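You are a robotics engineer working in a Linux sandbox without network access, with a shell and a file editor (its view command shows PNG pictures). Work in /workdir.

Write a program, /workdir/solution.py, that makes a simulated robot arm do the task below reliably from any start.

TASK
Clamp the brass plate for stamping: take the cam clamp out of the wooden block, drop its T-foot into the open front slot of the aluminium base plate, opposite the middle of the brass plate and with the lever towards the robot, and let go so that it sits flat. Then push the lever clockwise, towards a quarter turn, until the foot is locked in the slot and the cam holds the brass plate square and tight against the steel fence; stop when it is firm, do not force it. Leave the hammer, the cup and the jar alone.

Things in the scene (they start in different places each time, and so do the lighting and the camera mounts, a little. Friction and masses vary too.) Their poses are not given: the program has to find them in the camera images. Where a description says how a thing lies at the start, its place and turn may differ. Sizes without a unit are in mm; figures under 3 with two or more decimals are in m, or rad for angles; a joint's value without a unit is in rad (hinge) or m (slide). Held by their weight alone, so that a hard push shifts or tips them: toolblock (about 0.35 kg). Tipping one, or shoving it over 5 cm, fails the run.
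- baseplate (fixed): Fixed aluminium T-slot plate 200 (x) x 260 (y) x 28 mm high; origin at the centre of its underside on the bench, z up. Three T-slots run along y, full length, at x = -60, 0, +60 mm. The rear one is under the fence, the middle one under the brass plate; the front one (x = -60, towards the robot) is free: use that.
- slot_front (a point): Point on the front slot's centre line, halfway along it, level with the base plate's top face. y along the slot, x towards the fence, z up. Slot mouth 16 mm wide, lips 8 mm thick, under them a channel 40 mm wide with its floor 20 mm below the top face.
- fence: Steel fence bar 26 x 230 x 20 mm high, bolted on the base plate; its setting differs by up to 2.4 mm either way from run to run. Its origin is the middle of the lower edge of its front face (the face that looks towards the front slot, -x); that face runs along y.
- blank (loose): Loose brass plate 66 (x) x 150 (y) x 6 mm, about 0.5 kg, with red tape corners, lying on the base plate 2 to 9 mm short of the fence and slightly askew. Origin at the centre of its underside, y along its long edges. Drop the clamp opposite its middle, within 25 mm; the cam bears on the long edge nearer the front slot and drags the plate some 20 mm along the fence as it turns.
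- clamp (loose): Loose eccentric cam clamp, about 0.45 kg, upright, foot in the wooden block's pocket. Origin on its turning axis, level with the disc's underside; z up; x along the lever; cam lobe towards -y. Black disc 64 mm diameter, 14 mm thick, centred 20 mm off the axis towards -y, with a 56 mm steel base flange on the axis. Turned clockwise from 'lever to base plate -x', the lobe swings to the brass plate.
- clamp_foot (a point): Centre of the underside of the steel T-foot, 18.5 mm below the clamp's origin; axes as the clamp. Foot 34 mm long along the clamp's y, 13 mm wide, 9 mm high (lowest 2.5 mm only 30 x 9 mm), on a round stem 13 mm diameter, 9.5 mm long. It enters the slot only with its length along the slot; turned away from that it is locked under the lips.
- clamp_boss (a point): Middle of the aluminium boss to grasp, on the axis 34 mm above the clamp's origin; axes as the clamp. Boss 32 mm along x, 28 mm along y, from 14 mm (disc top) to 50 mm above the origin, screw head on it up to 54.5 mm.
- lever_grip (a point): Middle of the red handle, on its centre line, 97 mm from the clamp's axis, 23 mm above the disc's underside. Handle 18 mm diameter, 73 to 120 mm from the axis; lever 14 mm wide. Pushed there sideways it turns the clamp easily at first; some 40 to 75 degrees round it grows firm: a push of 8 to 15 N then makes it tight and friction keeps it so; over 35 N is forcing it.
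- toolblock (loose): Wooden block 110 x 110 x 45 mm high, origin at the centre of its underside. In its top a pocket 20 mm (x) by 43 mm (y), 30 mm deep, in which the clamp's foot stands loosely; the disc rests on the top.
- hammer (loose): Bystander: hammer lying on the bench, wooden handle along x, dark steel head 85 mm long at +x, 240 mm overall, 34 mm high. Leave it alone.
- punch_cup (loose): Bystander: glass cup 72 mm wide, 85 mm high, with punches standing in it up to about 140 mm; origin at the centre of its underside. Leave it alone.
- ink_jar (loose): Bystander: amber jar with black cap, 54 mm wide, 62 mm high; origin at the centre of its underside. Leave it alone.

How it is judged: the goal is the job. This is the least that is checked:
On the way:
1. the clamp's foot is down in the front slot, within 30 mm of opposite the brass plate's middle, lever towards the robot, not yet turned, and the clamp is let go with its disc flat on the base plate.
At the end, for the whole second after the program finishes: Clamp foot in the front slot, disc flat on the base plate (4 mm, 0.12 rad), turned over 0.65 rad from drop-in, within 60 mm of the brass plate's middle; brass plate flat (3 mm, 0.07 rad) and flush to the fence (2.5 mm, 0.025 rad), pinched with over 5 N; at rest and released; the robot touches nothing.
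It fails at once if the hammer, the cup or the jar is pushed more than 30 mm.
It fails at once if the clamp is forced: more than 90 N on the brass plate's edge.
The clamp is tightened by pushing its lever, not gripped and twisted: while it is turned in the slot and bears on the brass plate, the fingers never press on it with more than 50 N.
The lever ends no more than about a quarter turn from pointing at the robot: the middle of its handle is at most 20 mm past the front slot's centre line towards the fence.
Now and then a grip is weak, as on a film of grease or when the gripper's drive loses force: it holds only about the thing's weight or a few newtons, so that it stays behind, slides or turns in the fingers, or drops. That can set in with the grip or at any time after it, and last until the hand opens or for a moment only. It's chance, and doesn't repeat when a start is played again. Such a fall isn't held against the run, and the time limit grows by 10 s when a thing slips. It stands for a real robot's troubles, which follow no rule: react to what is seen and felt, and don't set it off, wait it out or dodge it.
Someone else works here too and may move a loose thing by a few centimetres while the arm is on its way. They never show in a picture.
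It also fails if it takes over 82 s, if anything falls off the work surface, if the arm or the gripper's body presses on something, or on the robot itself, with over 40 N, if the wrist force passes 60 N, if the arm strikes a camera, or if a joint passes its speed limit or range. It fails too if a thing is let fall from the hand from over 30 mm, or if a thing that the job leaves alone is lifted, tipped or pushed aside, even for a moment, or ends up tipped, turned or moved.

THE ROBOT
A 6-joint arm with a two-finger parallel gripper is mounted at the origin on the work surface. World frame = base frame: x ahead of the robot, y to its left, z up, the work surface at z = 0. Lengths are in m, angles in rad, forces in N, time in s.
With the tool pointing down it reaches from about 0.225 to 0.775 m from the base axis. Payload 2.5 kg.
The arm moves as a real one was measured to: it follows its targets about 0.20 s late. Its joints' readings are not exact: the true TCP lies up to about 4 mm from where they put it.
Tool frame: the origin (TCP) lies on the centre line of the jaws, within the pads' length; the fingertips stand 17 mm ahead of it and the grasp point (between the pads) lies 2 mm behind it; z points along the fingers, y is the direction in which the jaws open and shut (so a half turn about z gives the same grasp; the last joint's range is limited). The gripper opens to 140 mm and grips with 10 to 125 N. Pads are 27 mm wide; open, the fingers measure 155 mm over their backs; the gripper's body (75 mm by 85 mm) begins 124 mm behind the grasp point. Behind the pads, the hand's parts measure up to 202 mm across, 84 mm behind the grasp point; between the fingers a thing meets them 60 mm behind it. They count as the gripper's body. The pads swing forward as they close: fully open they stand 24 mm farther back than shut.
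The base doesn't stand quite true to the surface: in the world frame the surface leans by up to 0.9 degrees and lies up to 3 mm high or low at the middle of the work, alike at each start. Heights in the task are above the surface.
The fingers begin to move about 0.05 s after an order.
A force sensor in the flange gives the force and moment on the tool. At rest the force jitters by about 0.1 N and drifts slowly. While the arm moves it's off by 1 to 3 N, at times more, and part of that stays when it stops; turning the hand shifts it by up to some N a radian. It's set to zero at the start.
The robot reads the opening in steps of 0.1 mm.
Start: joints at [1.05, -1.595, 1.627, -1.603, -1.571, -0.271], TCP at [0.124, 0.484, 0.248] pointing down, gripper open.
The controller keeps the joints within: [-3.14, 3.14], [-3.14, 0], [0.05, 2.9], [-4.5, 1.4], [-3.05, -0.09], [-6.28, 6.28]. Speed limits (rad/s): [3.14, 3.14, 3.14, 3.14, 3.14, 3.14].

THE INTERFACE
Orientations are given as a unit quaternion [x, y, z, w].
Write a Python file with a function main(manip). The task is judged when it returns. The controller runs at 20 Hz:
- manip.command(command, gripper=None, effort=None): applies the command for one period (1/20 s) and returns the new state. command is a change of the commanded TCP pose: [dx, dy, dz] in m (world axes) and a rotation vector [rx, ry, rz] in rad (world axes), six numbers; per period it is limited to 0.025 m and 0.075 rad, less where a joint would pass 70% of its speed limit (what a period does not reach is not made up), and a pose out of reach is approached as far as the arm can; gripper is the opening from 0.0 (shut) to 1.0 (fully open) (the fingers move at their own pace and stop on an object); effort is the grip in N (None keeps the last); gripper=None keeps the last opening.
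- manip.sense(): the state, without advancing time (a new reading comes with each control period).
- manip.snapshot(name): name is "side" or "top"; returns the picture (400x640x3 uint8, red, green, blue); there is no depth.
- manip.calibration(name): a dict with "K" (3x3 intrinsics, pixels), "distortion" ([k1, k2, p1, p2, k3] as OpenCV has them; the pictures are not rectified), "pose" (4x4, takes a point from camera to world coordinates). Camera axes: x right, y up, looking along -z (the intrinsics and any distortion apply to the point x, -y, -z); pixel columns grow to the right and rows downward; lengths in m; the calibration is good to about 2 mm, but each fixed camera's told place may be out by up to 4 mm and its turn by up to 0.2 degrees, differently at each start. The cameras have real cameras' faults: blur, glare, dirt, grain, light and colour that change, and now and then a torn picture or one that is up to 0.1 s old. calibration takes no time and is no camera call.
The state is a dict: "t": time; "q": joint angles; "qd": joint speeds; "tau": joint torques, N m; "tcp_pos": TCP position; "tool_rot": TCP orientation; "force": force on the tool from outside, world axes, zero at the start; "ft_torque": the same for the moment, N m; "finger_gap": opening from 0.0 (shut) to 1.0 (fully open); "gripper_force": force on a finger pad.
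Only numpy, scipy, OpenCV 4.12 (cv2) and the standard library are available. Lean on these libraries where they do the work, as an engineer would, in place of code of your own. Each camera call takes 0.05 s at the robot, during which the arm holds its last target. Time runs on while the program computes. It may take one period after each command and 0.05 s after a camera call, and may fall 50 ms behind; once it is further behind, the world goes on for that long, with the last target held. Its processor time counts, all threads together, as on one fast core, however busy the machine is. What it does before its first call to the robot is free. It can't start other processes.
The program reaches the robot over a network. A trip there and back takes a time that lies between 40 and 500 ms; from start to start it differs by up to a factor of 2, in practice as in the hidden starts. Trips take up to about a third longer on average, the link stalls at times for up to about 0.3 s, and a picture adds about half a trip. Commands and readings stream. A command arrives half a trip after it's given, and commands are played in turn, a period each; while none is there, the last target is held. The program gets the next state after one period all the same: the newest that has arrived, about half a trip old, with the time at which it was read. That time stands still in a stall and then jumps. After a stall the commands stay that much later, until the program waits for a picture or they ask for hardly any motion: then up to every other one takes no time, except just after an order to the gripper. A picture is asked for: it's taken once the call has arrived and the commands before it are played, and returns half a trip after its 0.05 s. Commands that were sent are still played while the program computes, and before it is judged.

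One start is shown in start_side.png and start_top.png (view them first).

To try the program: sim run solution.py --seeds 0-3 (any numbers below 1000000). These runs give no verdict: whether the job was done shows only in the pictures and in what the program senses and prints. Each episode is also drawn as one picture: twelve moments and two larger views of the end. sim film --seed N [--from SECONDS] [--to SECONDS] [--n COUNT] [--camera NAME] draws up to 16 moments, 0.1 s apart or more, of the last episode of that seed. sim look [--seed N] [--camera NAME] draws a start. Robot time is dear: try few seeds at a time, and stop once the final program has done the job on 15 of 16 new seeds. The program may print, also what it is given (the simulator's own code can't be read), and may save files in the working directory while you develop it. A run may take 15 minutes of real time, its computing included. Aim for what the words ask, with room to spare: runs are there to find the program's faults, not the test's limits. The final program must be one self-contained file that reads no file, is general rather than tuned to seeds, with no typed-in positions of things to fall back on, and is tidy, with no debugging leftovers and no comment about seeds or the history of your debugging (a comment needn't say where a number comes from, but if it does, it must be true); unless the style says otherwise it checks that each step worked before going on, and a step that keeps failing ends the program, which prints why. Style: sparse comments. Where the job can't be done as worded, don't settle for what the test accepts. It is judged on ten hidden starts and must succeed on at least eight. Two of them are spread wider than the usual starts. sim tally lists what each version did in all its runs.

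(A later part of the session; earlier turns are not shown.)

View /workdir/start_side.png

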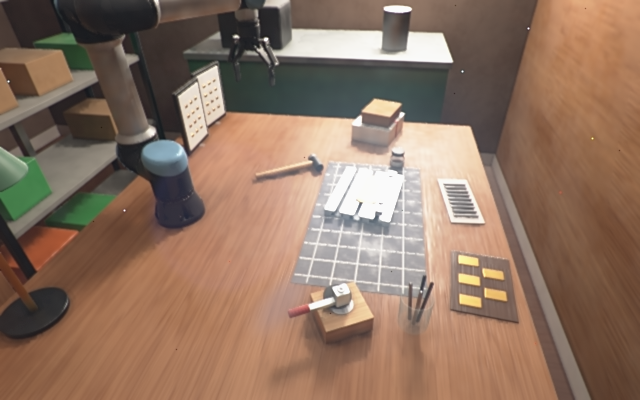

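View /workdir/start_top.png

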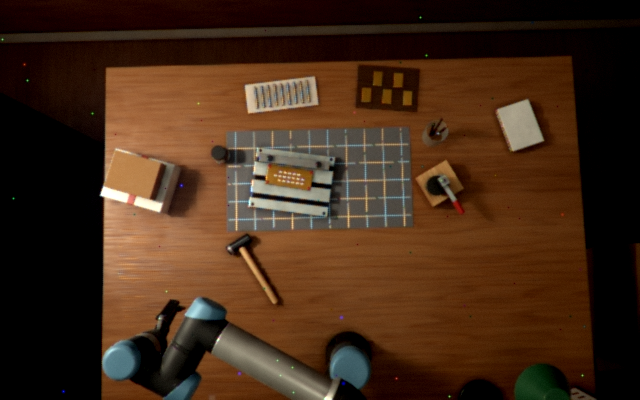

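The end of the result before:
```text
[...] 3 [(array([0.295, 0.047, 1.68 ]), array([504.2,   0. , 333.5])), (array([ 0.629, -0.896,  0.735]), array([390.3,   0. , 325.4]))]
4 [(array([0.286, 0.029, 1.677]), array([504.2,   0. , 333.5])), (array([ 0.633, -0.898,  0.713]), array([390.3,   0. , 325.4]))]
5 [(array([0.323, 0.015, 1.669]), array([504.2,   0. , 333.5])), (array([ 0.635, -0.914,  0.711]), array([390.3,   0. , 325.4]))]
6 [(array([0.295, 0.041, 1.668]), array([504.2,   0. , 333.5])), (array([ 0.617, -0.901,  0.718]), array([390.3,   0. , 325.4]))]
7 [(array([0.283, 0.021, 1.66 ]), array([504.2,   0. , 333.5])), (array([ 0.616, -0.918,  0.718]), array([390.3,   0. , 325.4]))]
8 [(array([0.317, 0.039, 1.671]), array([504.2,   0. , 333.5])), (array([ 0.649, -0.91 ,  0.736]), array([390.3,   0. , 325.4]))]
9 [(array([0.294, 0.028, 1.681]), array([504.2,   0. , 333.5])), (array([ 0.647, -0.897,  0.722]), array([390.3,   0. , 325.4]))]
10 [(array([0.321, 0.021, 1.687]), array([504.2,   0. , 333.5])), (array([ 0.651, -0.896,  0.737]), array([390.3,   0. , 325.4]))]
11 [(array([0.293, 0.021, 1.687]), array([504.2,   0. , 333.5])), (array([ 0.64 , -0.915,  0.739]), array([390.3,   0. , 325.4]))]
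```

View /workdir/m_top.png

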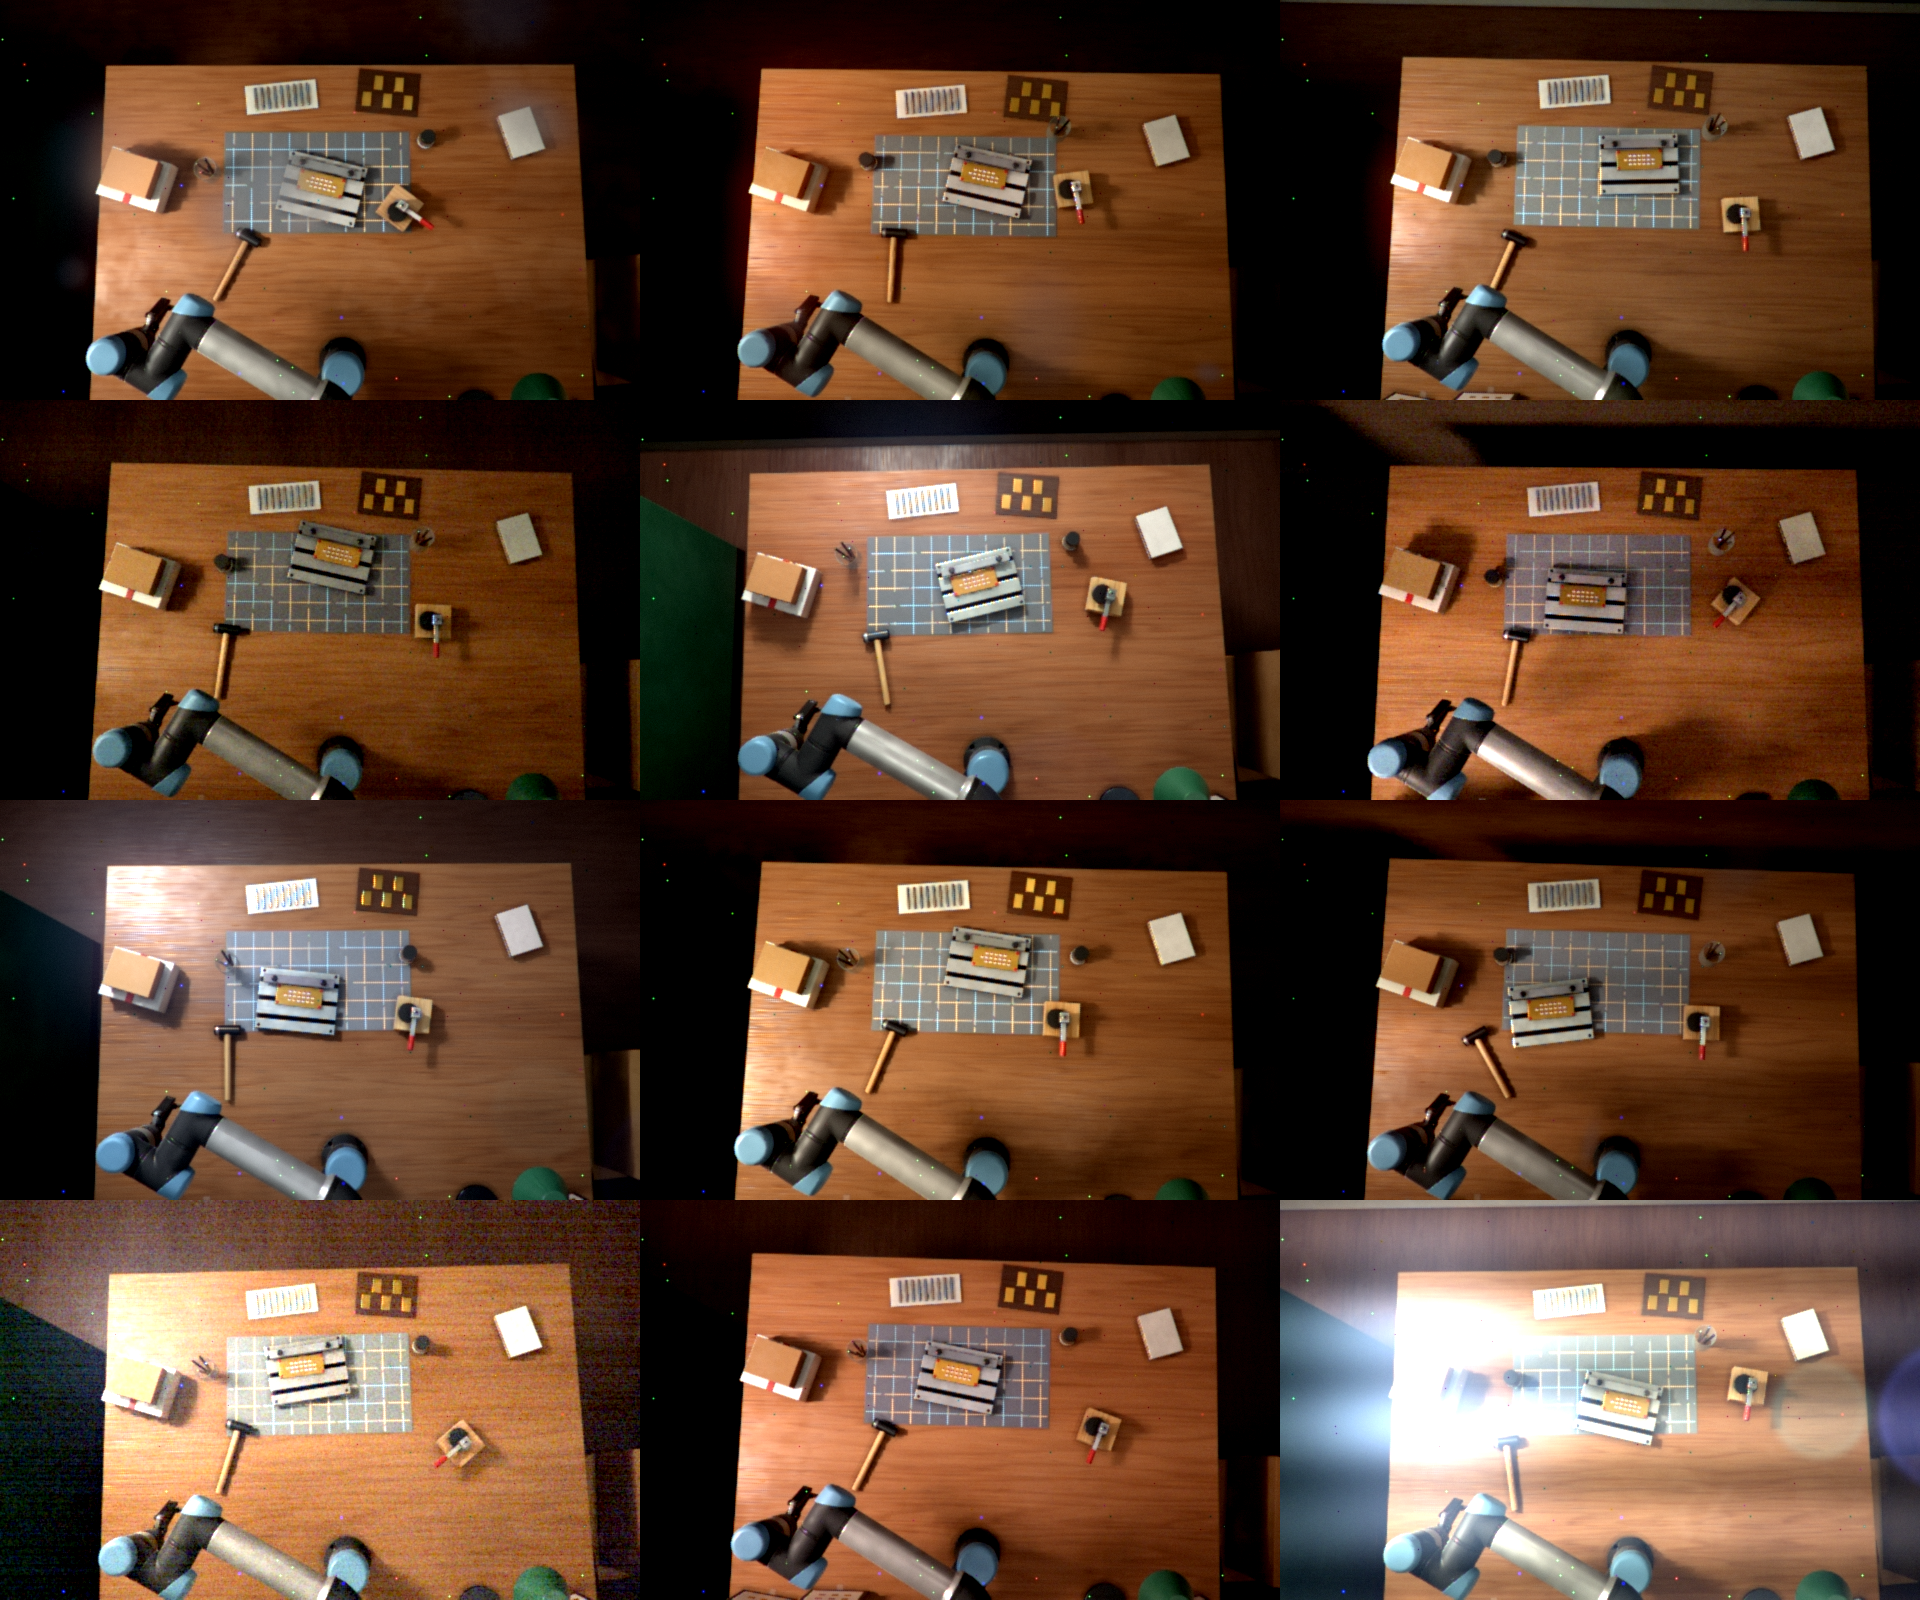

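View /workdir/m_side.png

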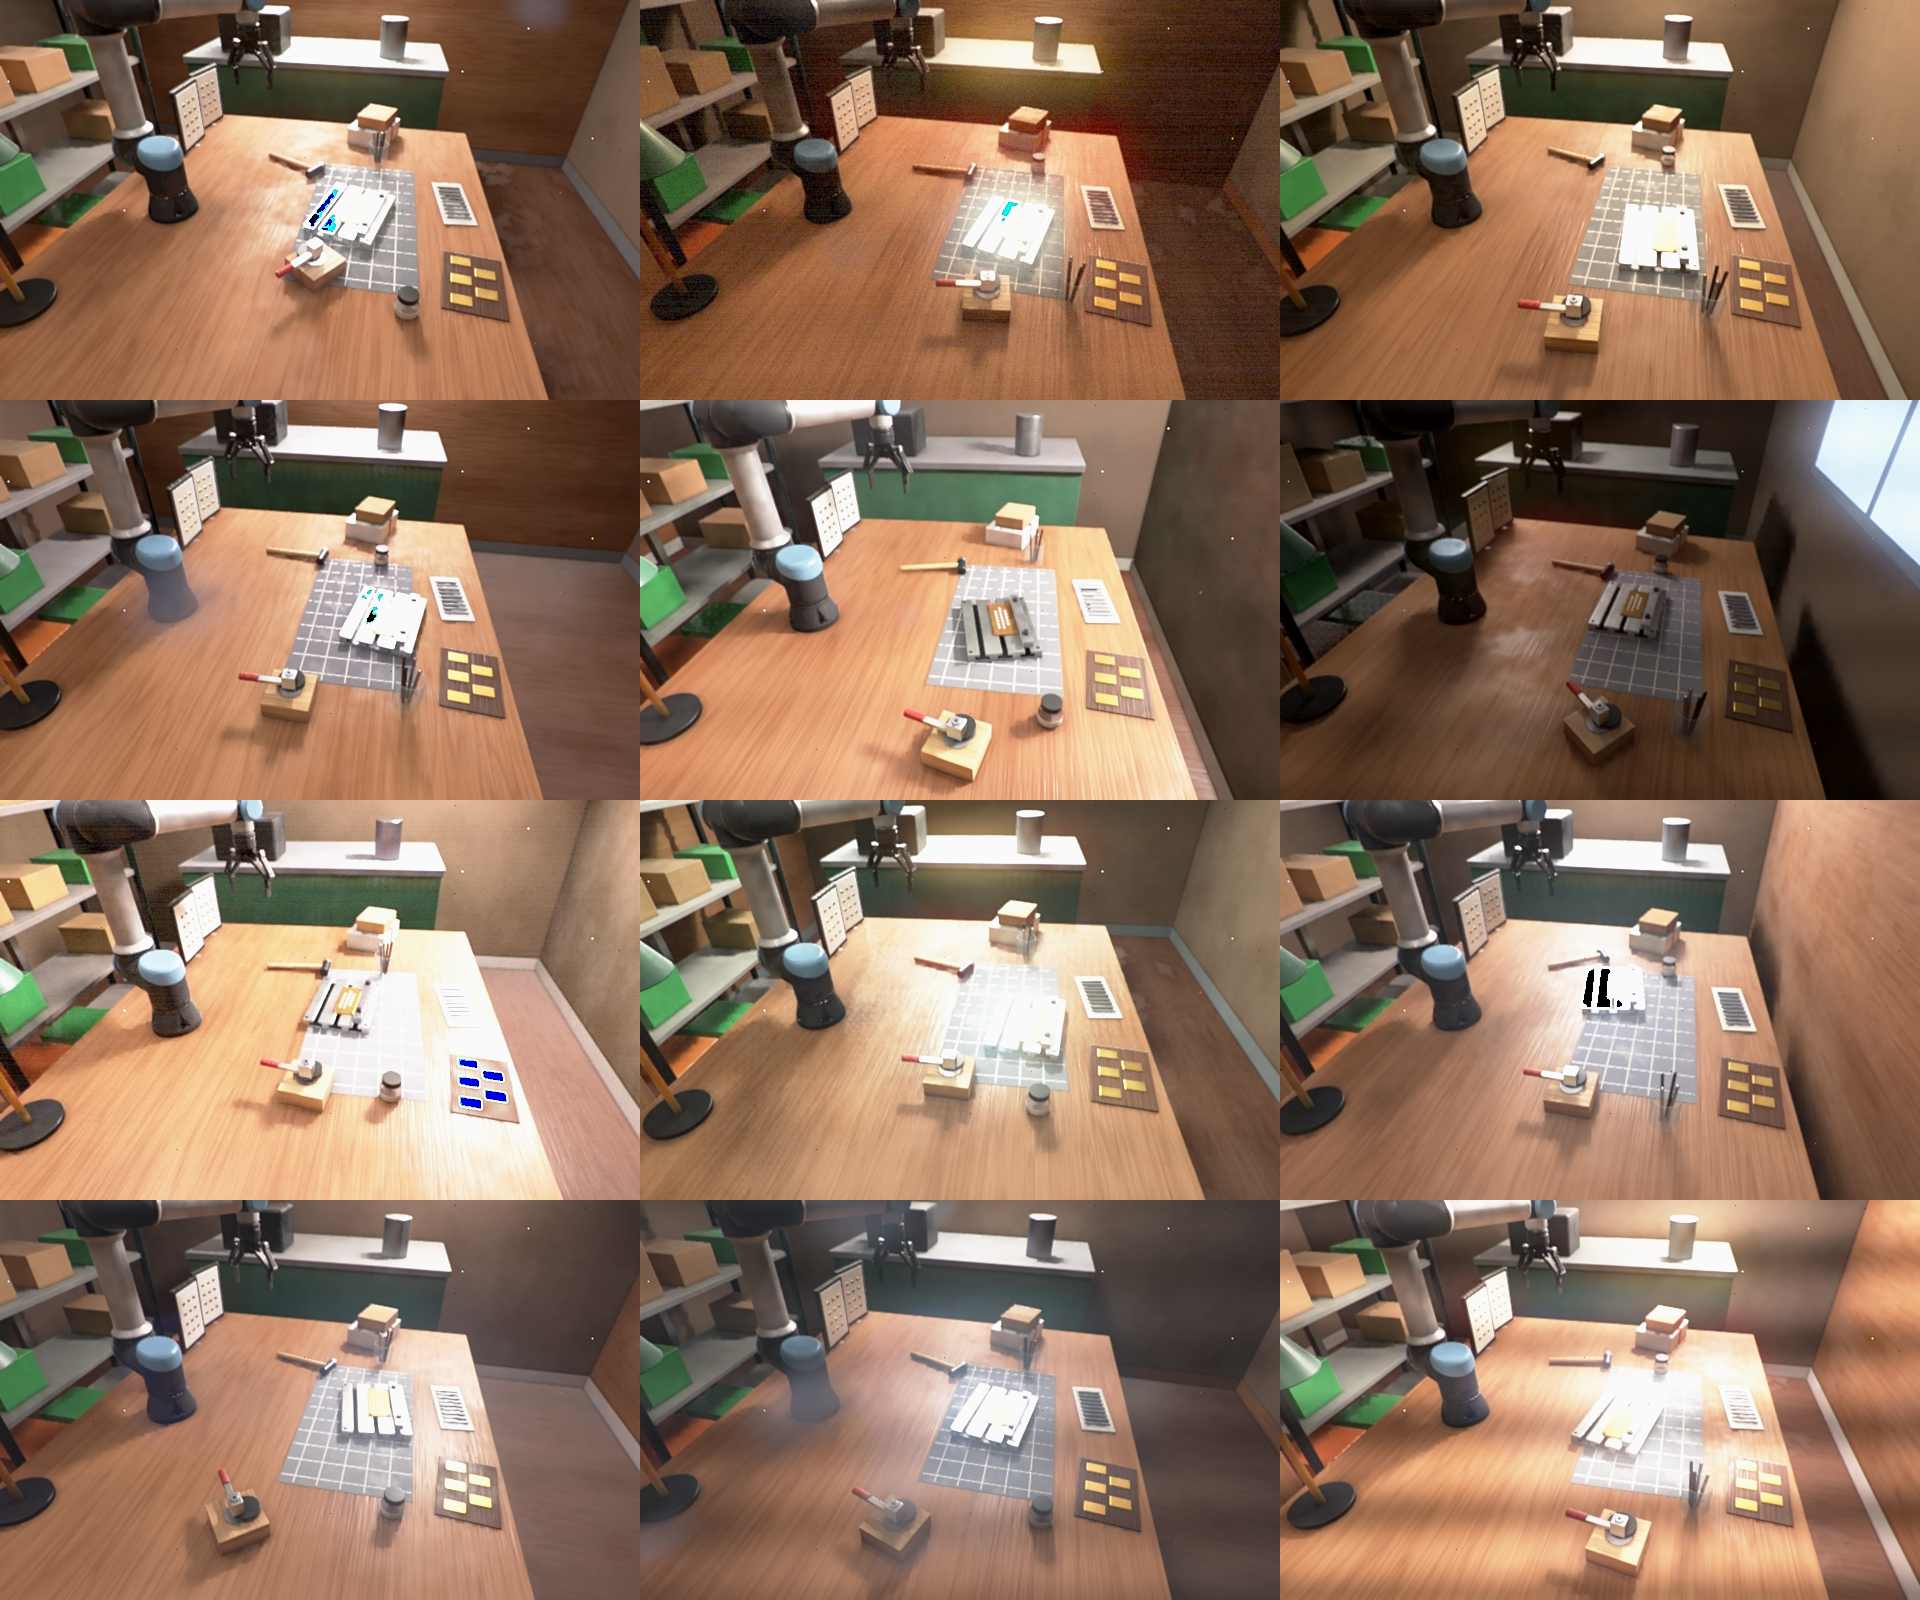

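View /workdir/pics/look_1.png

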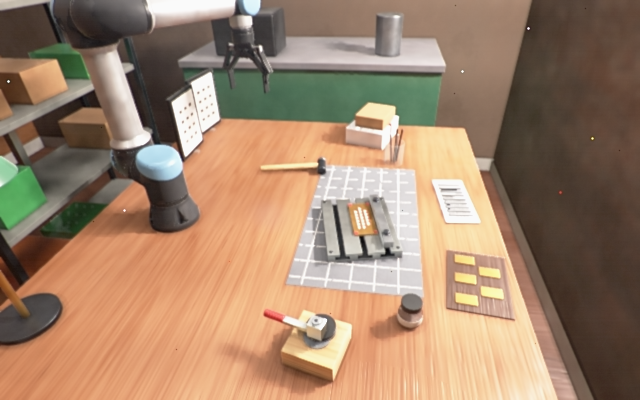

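```bash
cd /workdir; cat > z.py <<'E'
import pickle,numpy as np,cv2
def proj(c,P):
    T=np.linalg.inv(c['pose']);p=(P@T[:3,:3].T+T[:3,3])*[1,-1,-1]
    return cv2.projectPoints(p.reshape(-1,3),np.zeros(3),np.zeros(3),c['K'],c['distortion'])[0].reshape(P.shape[:-1]+(2,))
o=[]
for k in (0,4,9,11):
    d=pickle.load(open(f'data/c{k}.pkl','rb'))
    im=np.mean(d['top'],0).astype(np.uint8)[...,::-1]
    o.append(cv2.resize(im[120:280,250:500],None,fx=4,fy=4,interpolation=cv2.INTER_CUBIC))
cv2.imwrite('z.png',np.vstack([np.hstack(o[:2]),np.hstack(o[2:])]))
o=[]
for k in (0,4,9,2):
    d=pickle.load(open(f'data/c{k}.pkl','rb'))
    im=np.mean(d['side'],0).astype(np.uint8)[...,::-1]
    o.append(cv2.resize(im[180:380,190:440],None,fx=4,fy=4,interpolation=cv2.INTER_CUBIC))
cv2.imwrite('z2.png',np.vstack([np.hstack(o[:2]),np.hstack(o[2:])]))
E
python3 z.py
```

View /workdir/z.png

View /workdir/z2.png

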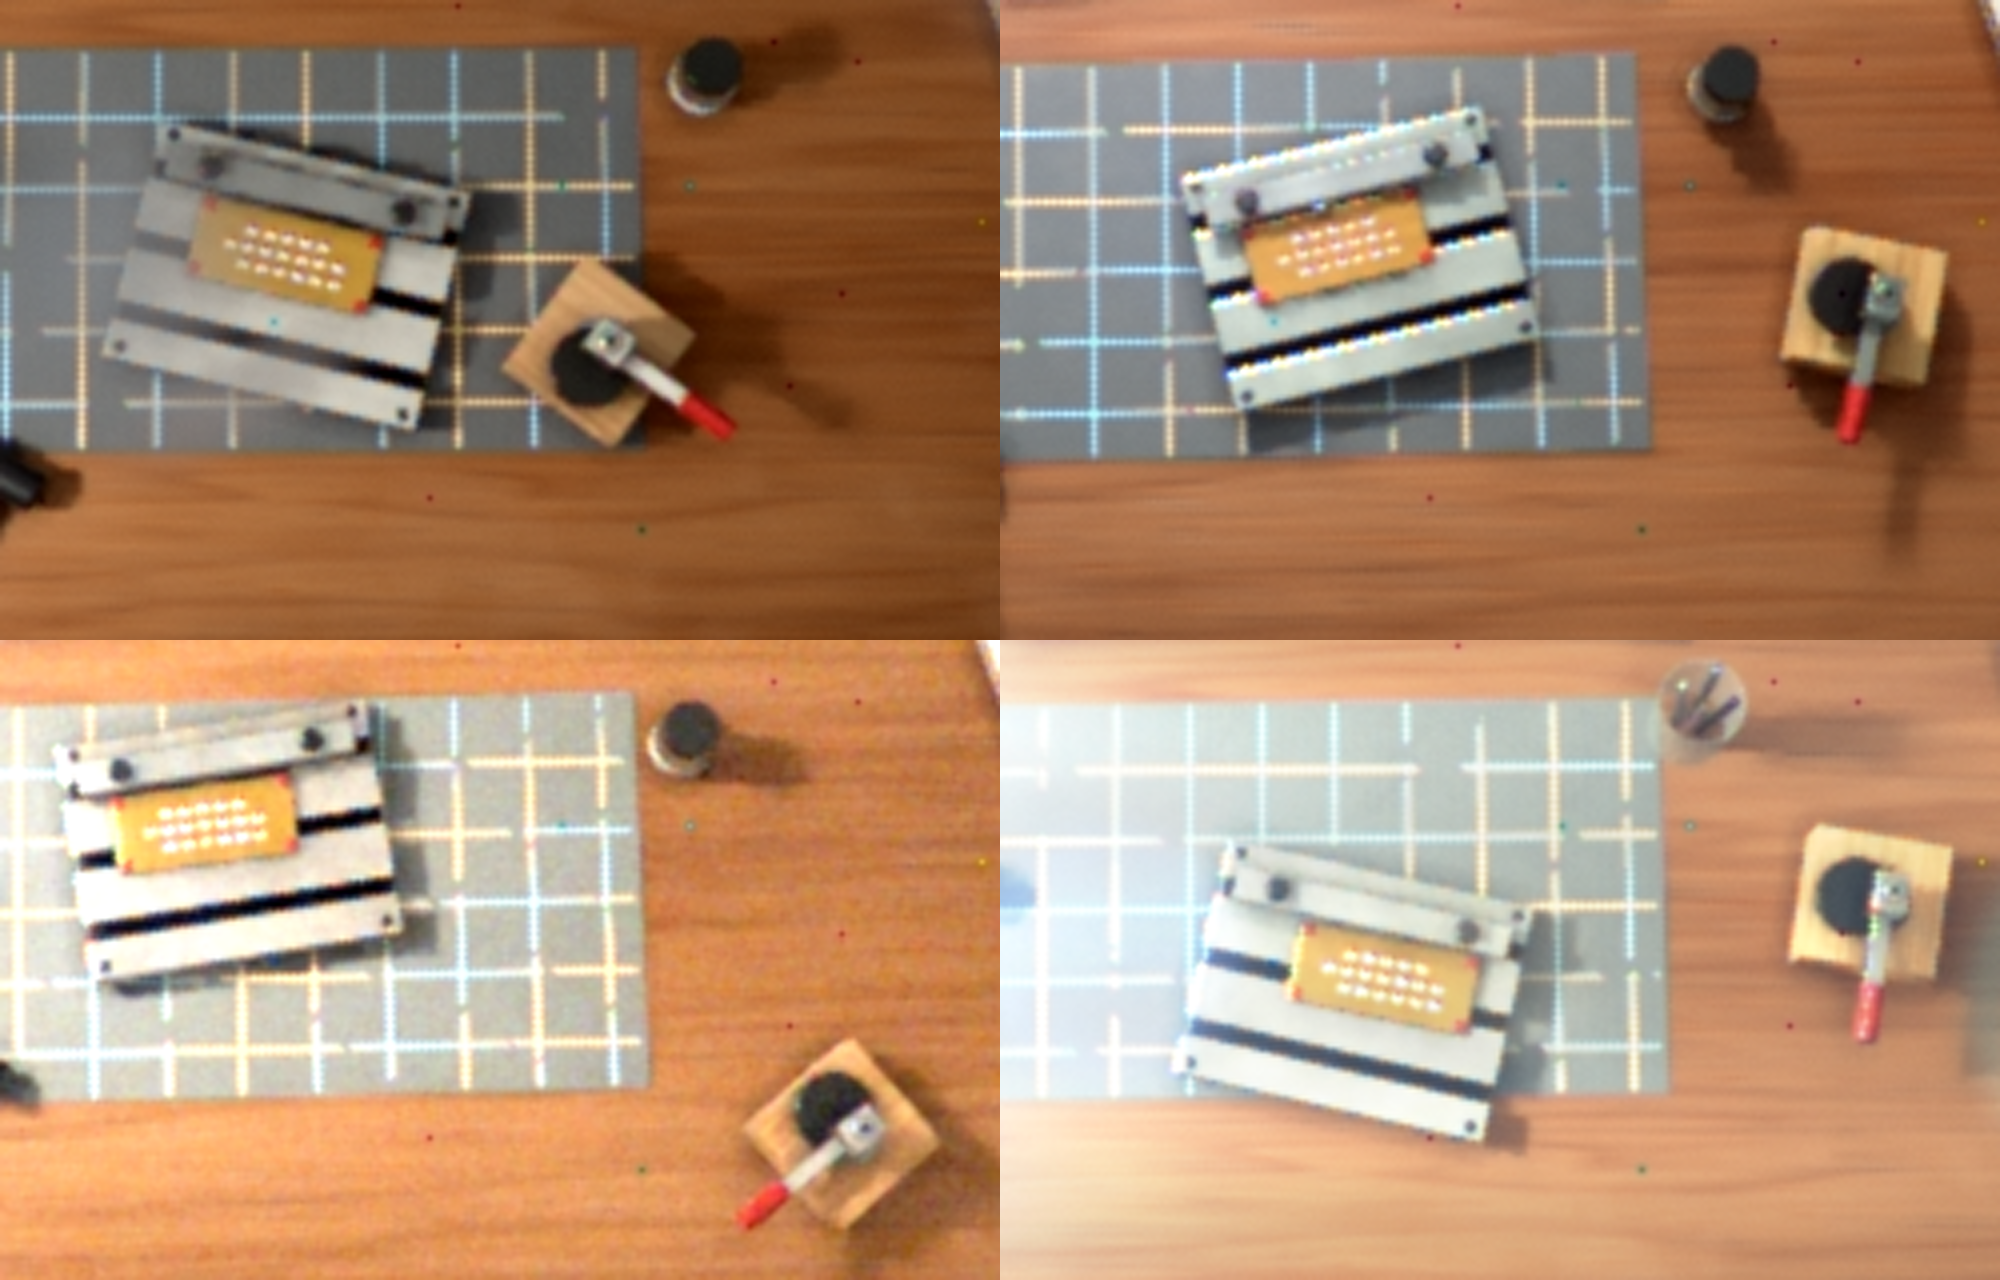

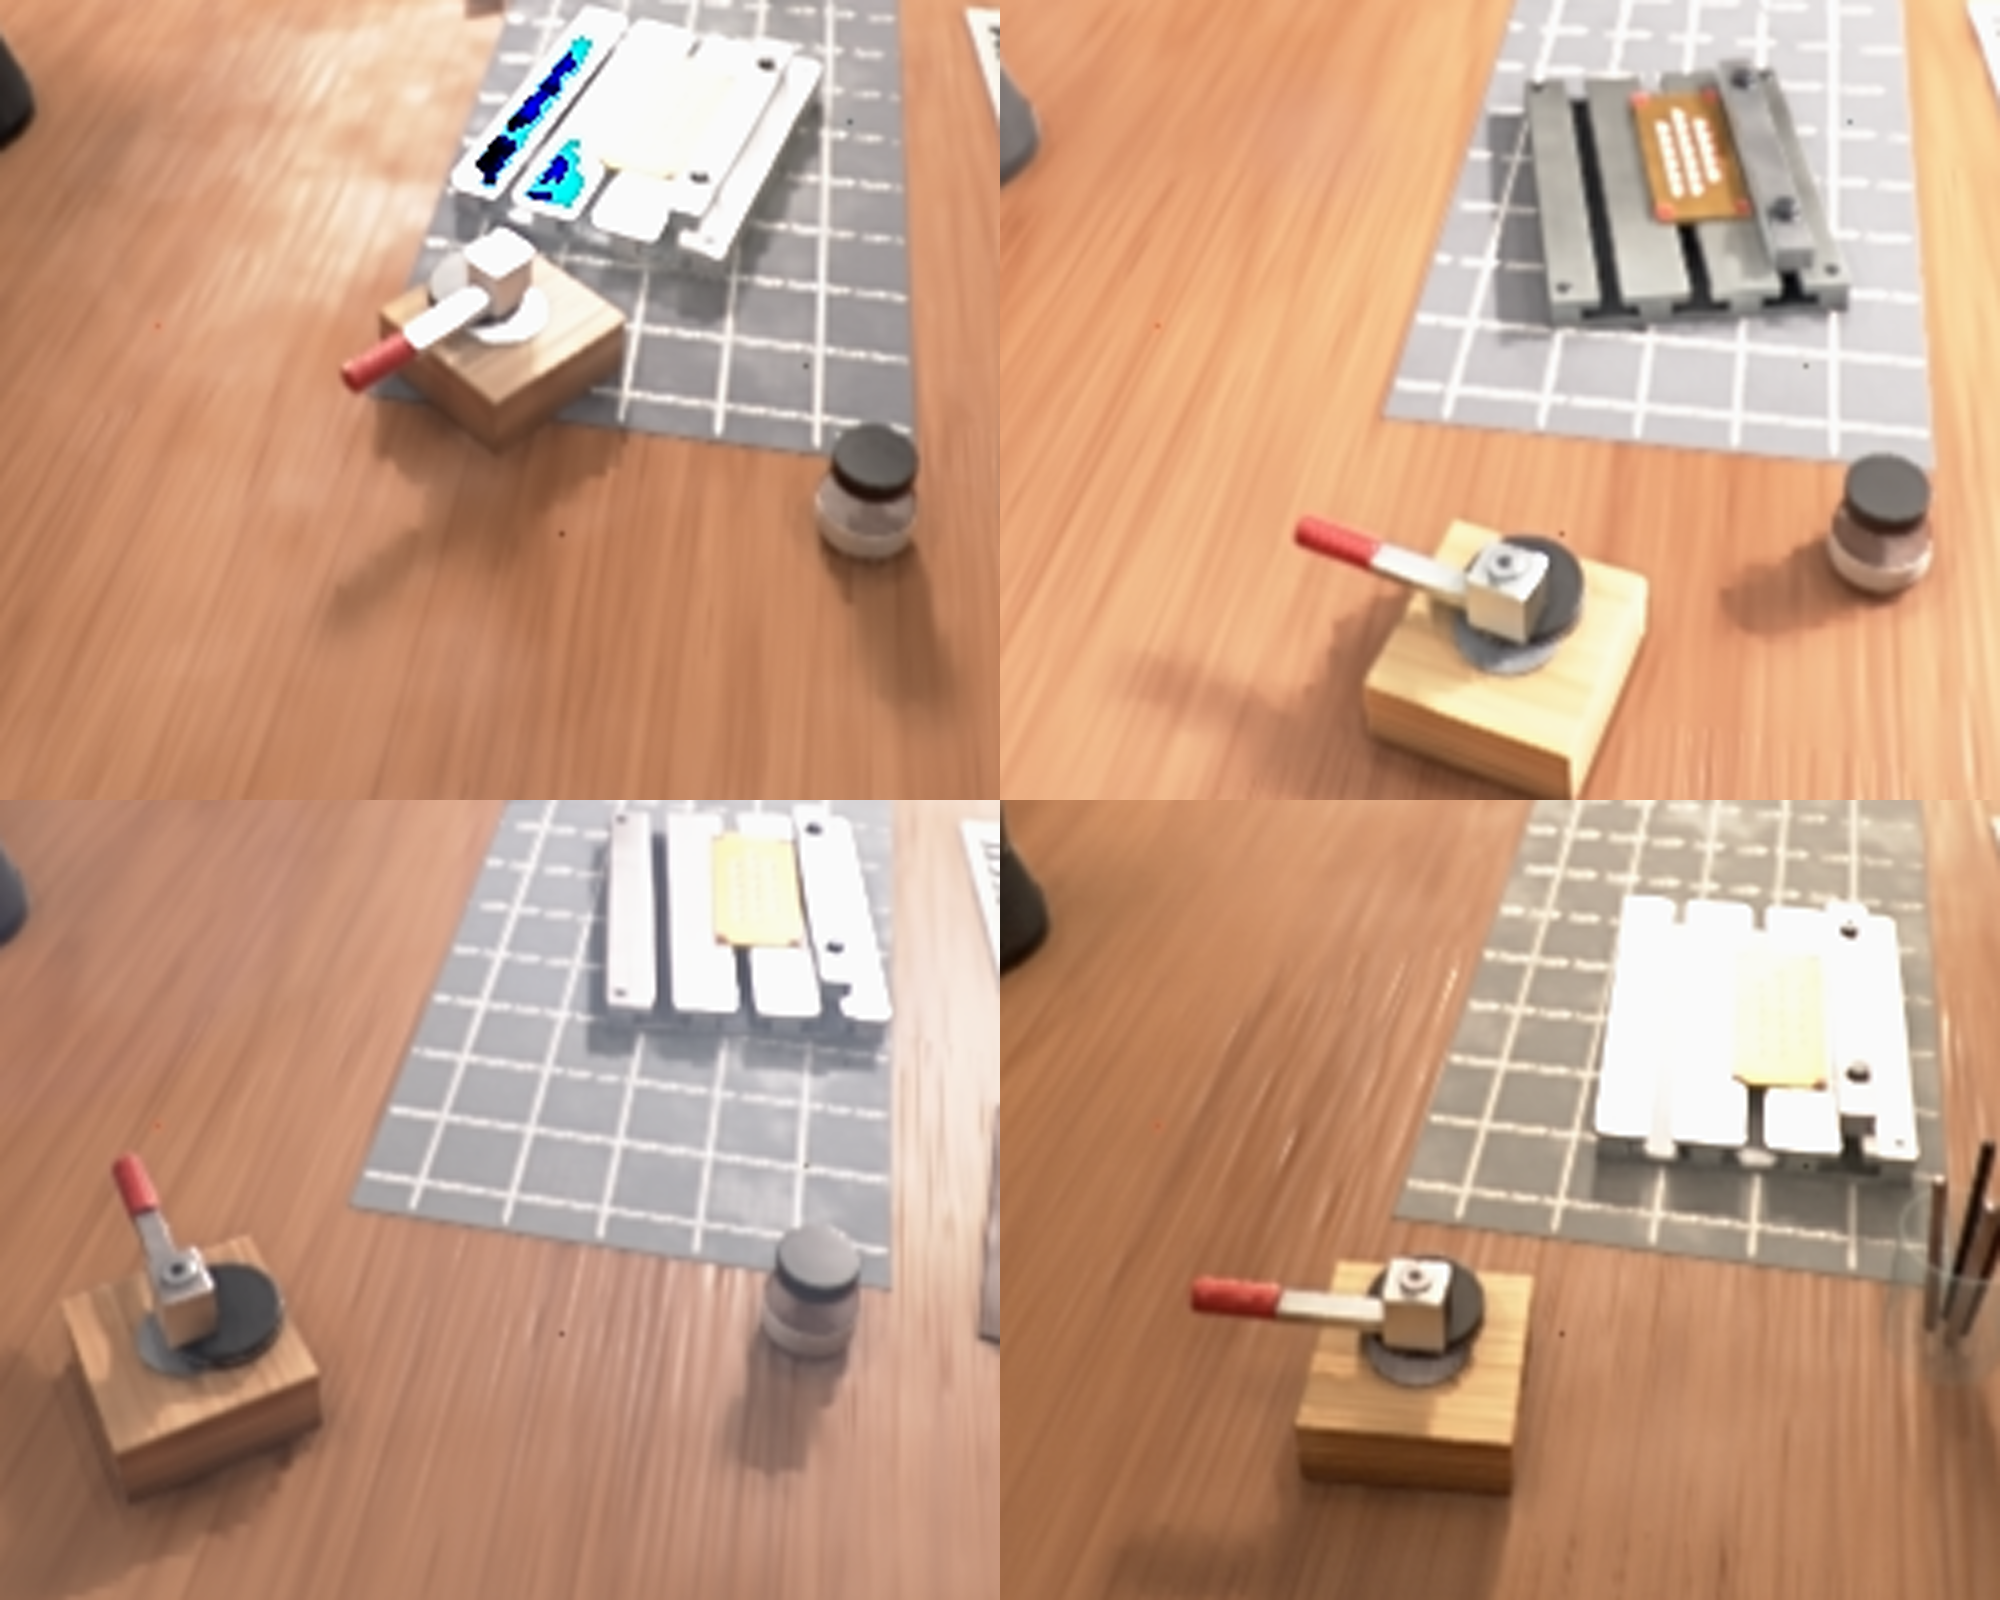

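```bash
cd /workdir; cat > vis.py <<'E'
import cv2
import numpy as np
from scipy.optimize import least_squares
from scipy.spatial.transform import Rotation

cv2.setNumThreads(1)

MM = 1e-3
UP = np.array([0.0, 0.0, 1.0])
PLATE_TOP = 28 * MM
SLOT_X = -60 * MM
BLOCK_TOP = 45 * MM
HANDLE = np.array([97, 0, 23]) * MM


def yaw_matrix(yaw):
    c, s = np.cos(yaw), np.sin(yaw)
    return np.array([[c, -s, 0], [s, c, 0], [0, 0, 1.0]])


def wrap(angle):
    return (angle + np.pi) % (2 * np.pi) - np.pi


class Pose:
    def __init__(self, pos, rot):
        self.pos = np.array(pos, float)
        self.rot = yaw_matrix(rot) if np.isscalar(rot) else np.array(rot)

    def __call__(self, points):
        return np.asarray(points) @ self.rot.T + self.pos

    def __mul__(self, other):
        return Pose(self(other.pos), self.rot @ other.rot)

    def inv(self):
        return Pose(-self.rot.T @ self.pos, self.rot.T)

    @property
    def yaw(self):
        return np.arctan2(self.rot[1, 0], self.rot[0, 0])

    @property
    def tilt(self):
        return np.arccos(np.clip(self.rot[2, 2], -1, 1))


class Camera:
    def __init__(self, calibration):
        self.K = np.array(calibration["K"], float)
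        self.dist = np.array(calibration["distortion"], float)
        pose = np.array(calibration["pose"], float)
        self.pose = Pose(pose[:3, 3], pose[:3, :3] * [1, -1, -1])
        self.shift = np.zeros(2)
        self.maps = cv2.initUndistortRectifyMap(self.K, self.dist, None, self.K, (640, 400), cv2.CV_32FC1)

    def undistort(self, image):
        return cv2.remap(image, *self.maps, cv2.INTER_LINEAR, borderMode=cv2.BORDER_REPLICATE)

    def project(self, points):
        p = (np.asarray(points) - self.pose.pos) @ self.pose.rot @ self.K.T
        return p[..., :2] / p[..., 2:] + self.shift

    def ray(self, pixel):
        d = self.pose.rot @ np.linalg.solve(self.K, np.append(pixel - self.shift, 1))
        return d / np.linalg.norm(d)

    def on_plane(self, pixel, z):
        d = self.ray(pixel)
        return self.pose.pos + d * (z - self.pose.pos[2]) / d[2]

    def plan_view(self, image, frame, xs, ys):
        """The picture resampled on the xy plane of a frame: rows along x, columns along y."""
        x, y = np.meshgrid(xs, ys, indexing="ij")
        uv = self.project(frame(np.dstack([x, y, 0 * x]))).astype(np.float32)
        return cv2.remap(image, uv, None, cv2.INTER_LINEAR, borderMode=cv2.BORDER_REPLICATE)


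def redness(image):
    r, g, b = cv2.split(image)
    return (r - g - 1.3 * np.abs(g - b)) / (r + 30)


def yellowness(image):
    r, g, b = cv2.split(image)
    return (0.5 * (r + g) - b) / (r + 30)


def ramp(distance, width=3 * MM):
    return np.clip(0.5 + distance / width, 0, 1)


def inside(x, y, half_x, half_y):
    return ramp(half_x - np.abs(x)) * ramp(half_y - np.abs(y))


def correlation(a, b):
    a, b = a - a.mean(), b - b.mean()
    return float((a * b).sum() / (np.sqrt((a * a).sum() * (b * b).sum()) + 1e-9))


def plate_pattern(x, y, brass_y):
    """Brightness of the base plate in the blue channel."""
    slots = np.maximum(ramp(8 * MM - np.abs(x - SLOT_X)), ramp(8 * MM - np.abs(x)))
    face = 1 - 0.9 * slots
    brass = inside(x - 15 * MM, y - brass_y, 33 * MM, 75 * MM)
    face = face * (1 - brass) + 0.35 * brass
    on_plate = inside(x, y, 100 * MM, 130 * MM)
    return face * on_plate + 0.5 * (1 - on_plate)


def find_plate(camera, image):
    """Pose of the base plate's top face and how well it matches."""
    blue = np.ascontiguousarray(image[..., 2])
    step = 5 * MM
    xs, ys = np.arange(0.15, 0.95, step), np.arange(-0.55, 0.55, step)
    level = Pose([0, 0, PLATE_TOP], 0.0)
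    view = camera.plan_view(cv2.GaussianBlur(blue, (0, 0), 0.7), level, xs, ys)
    view = np.log(view + 25)
    view -= cv2.GaussianBlur(view, (0, 0), 10)
    span = np.arange(-28, 29) * step
    gx, gy = np.meshgrid(span, span, indexing="ij")
    best = (-1, None)
    for yaw in np.radians(np.arange(-48, 49, 4.0)):
        c, s = np.cos(yaw), np.sin(yaw)
        template = plate_pattern(c * gx + s * gy, c * gy - s * gx, 0).astype(np.float32)
        _, score, _, (j, i) = cv2.minMaxLoc(cv2.matchTemplate(view, template, cv2.TM_CCOEFF_NORMED))
        if score > best[0]:
            best = (score, [xs[i + 28], ys[j + 28], yaw, 0.0])

    xs, ys = np.arange(-112, 46, 2) * MM, np.arange(-142, 143, 3) * MM
    x, y = np.meshgrid(xs, ys, indexing="ij")

    def patches(p):
        seen = camera.plan_view(blue, Pose([p[0], p[1], PLATE_TOP], p[2]), xs, ys)
        return seen, cv2.GaussianBlur(plate_pattern(x, y, p[3]), (0, 0), 1)

    def residual(p):
        seen, model = patches(p)
        return ((seen - seen.mean()) / (seen.std() + 1e-6) - (model - model.mean()) / model.std()).ravel()

    p = refine(residual, best[1], [MM, MM, 0.005, 2 * MM])
    return Pose([p[0], p[1], PLATE_TOP], p[2]), correlation(*patches(p))


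def refine(residual, start, steps, evaluations=15):
    """Least squares with finite differences of a set size, wide enough to ride over pixel steps."""
    steps = np.asarray(steps, float)

    def jacobian(p):
        return np.column_stack([(residual(p + d) - residual(p - d)) / (2 * d.sum()) for d in np.diag(steps) / 2])

    start = np.asarray(start, float)
    fit = least_squares(lambda u: residual(start + u * steps), np.zeros(len(steps)),
                        lambda u: jacobian(start + u * steps) * steps,
                        max_nfev=evaluations, ftol=1e-3, xtol=1e-2, x_scale=4.0)
    return start + fit.x * steps


def find_brass(camera, image, plate):
    """Pose of the brass plate in the base plate's frame and how well it matches."""
    xs, ys = np.arange(-90, 80, 2) * MM, np.arange(-128, 129, 2) * MM
    x, y = np.meshgrid(xs, ys, indexing="ij")
    view = camera.plan_view(image, plate * Pose([0, 0, 6 * MM], 0.0), xs, ys)
    seen = view[..., 0] - view[..., 2]
    seen = cv2.morphologyEx(seen, cv2.MORPH_CLOSE, np.ones((5, 5), np.uint8))
    seen = np.clip((seen - np.median(seen)) / (np.percentile(seen, 88) - np.median(seen) + 1e-6), 0, 1)
    _, _, _, (j, i) = cv2.minMaxLoc(cv2.boxFilter(seen, -1, (75, 33), borderType=cv2.BORDER_CONSTANT))

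    def model(p):
        c, s = np.cos(p[2]), np.sin(p[2])
        dx, dy = x - p[0], y - p[1]
        return cv2.GaussianBlur(inside(c * dx + s * dy, c * dy - s * dx, 33 * MM, 75 * MM), (0, 0), 1.2)

    p = refine(lambda p: (model(p) - seen).ravel(), [xs[i], ys[j], 0], [MM, MM, 0.01])
    return Pose([p[0], p[1], 0], p[2]), correlation(model(p), seen)
E
cat > t1.py <<'E'
from vis import *
import pickle,time
o=[]
for k in range(12):
    d=pickle.load(open(f'data/c{k}.pkl','rb'))
    for n in('top','side'):
        c=Camera(d['cal'][n]); im=c.undistort(np.median(d[n][:3],0).astype(np.float32))
        t=time.process_time();P,s=find_plate(c,im);B,sb=find_brass(c,im,P)
        print(k,n,np.round(P.pos*1e3,1),round(np.degrees(P.yaw),2),round(s,2),np.round(B.pos*1e3,1),round(np.degrees(B.yaw),1),round(sb,2),round(time.process_time()-t,2))
        if n=='top':
            v=c.plan_view(im,P,np.arange(130,-130,-.6)*MM,np.arange(150,-150,-.6)*MM).astype(np.uint8)[...,::-1].copy()
            f=lambda x,y:(int((150-y)/.6),int((130-x)/.6))
            cv2.rectangle(v,f(-100,-130),f(100,130),(0,255,0));cv2.rectangle(v,f(-68,-130),f(-52,130),(0,255,0))
            cv2.polylines(v,[np.array([f(*(B(np.array([a*33,b*75,0])*MM)[:2]/MM)) for a,b in((1,1),(1,-1),(-1,-1),(-1,1))])],True,(255,0,0))
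            o.append(v)
cv2.imwrite('z.png',np.vstack([np.hstack(o[i:i+4]) for i in(0,4,8)]))
E
python3 t1.py
```

View /workdir/z.png

```text
0 top [557.3  67.   28. ] -13.88 0.83 [14.2  1.7  0. ] 0.1 0.98 0.23
0 side [641.8  50.   28. ] 0.83 0.37 [ 36.8 -43.3   0. ] -13.0 0.67 0.35
1 top [589.    3.9  28. ] -12.24 0.9 [12.7 13.4  0. ] 1.3 0.99 0.39
1 side [589.2   6.1  28. ] -11.48 0.35 [ 85.4 -96.7   0. ] 8.7 0.26 0.45
2 top [622.1 -25.   28. ] 2.32 0.85 [12.7 -2.8  0. ] 1.7 0.95 0.44
2 side [622.6 -20.9  28. ] 2.41 0.46 [ 16.4 -18.5   0. ] 1.7 0.72 0.33
3 top [668.5  37.6  28. ] -11.81 0.87 [ 13.5 -17.4   0. ] -0.8 0.99 0.21
3 side [625.7 358.2  28. ] 12.69 0.31 [-50.9  71.2   0. ] 7.5 0.71 0.45
4 top [571.   21.4  28. ] 12.61 0.79 [10.1 12.4  0. ] 0.2 0.97 0.39
4 side [635.2 -23.4  28. ] 17.55 0.35 [-35.9  54.9   0. ] -4.8 0.97 0.41
5 top [519.5 119.4  28. ] -3.14 0.91 [13.9  6.8  0. ] 0.2 0.98 0.23
5 side [520.7 124.6  28. ] -3.16 0.86 [14.1  5.7  0. ] 0.2 0.98 0.39
6 top [509.1 150.3  28. ] -6.44 0.82 [12.8 -5.8  0. ] -1.1 0.98 0.32
6 side [508.3 145.5  28. ] -5.9 0.61 [10.6 -1.6  0. ] -1.2 0.81 0.41
7 top [644.8  11.4  28. ] -7.83 0.9 [ 13.8 -25.3   0. ] 1.1 0.99 0.39
7 side [640.9  14.2  28. ] -7.45 0.34 [ 56.8 -48.7   0. ] -9.1 0.64 0.49
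8 top [469.5 231.   28. ] 8.05 0.89 [13.1 -5.8  0. ] -1.1 0.96 0.29
8 side [434.8 264.2  28. ] 7.86 0.41 [-89.4  77.3   0. ] -39.5 0.43 0.42
9 top [630.4 120.6  28. ] 7.72 0.82 [13.5 13.7  0. ] -1.5 0.96 0.38
9 side [621.5 125.3  28. ] 8.07 0.71 [14.2  7.9  0. ] -2.3 0.93 0.46
10 top [570.9  78.2  28. ] -10.22 0.9 [12.4  8.1  0. ] -0.2 0.99 0.33
10 side [567.6  90.8  28. ] -9.3 0.52 [20.7 -4.7  0. ] -1.4 0.91 0.42
11 top [492.5  31.5  28. ] -13.32 0.79 [ 13.1 -21.2   0. ] 1.7 0.98 0.38
11 side [496.7  38.3  28. ] -12.98 0.57 [ 11.  -36.2   0. ] 1.1 0.74 0.43
```

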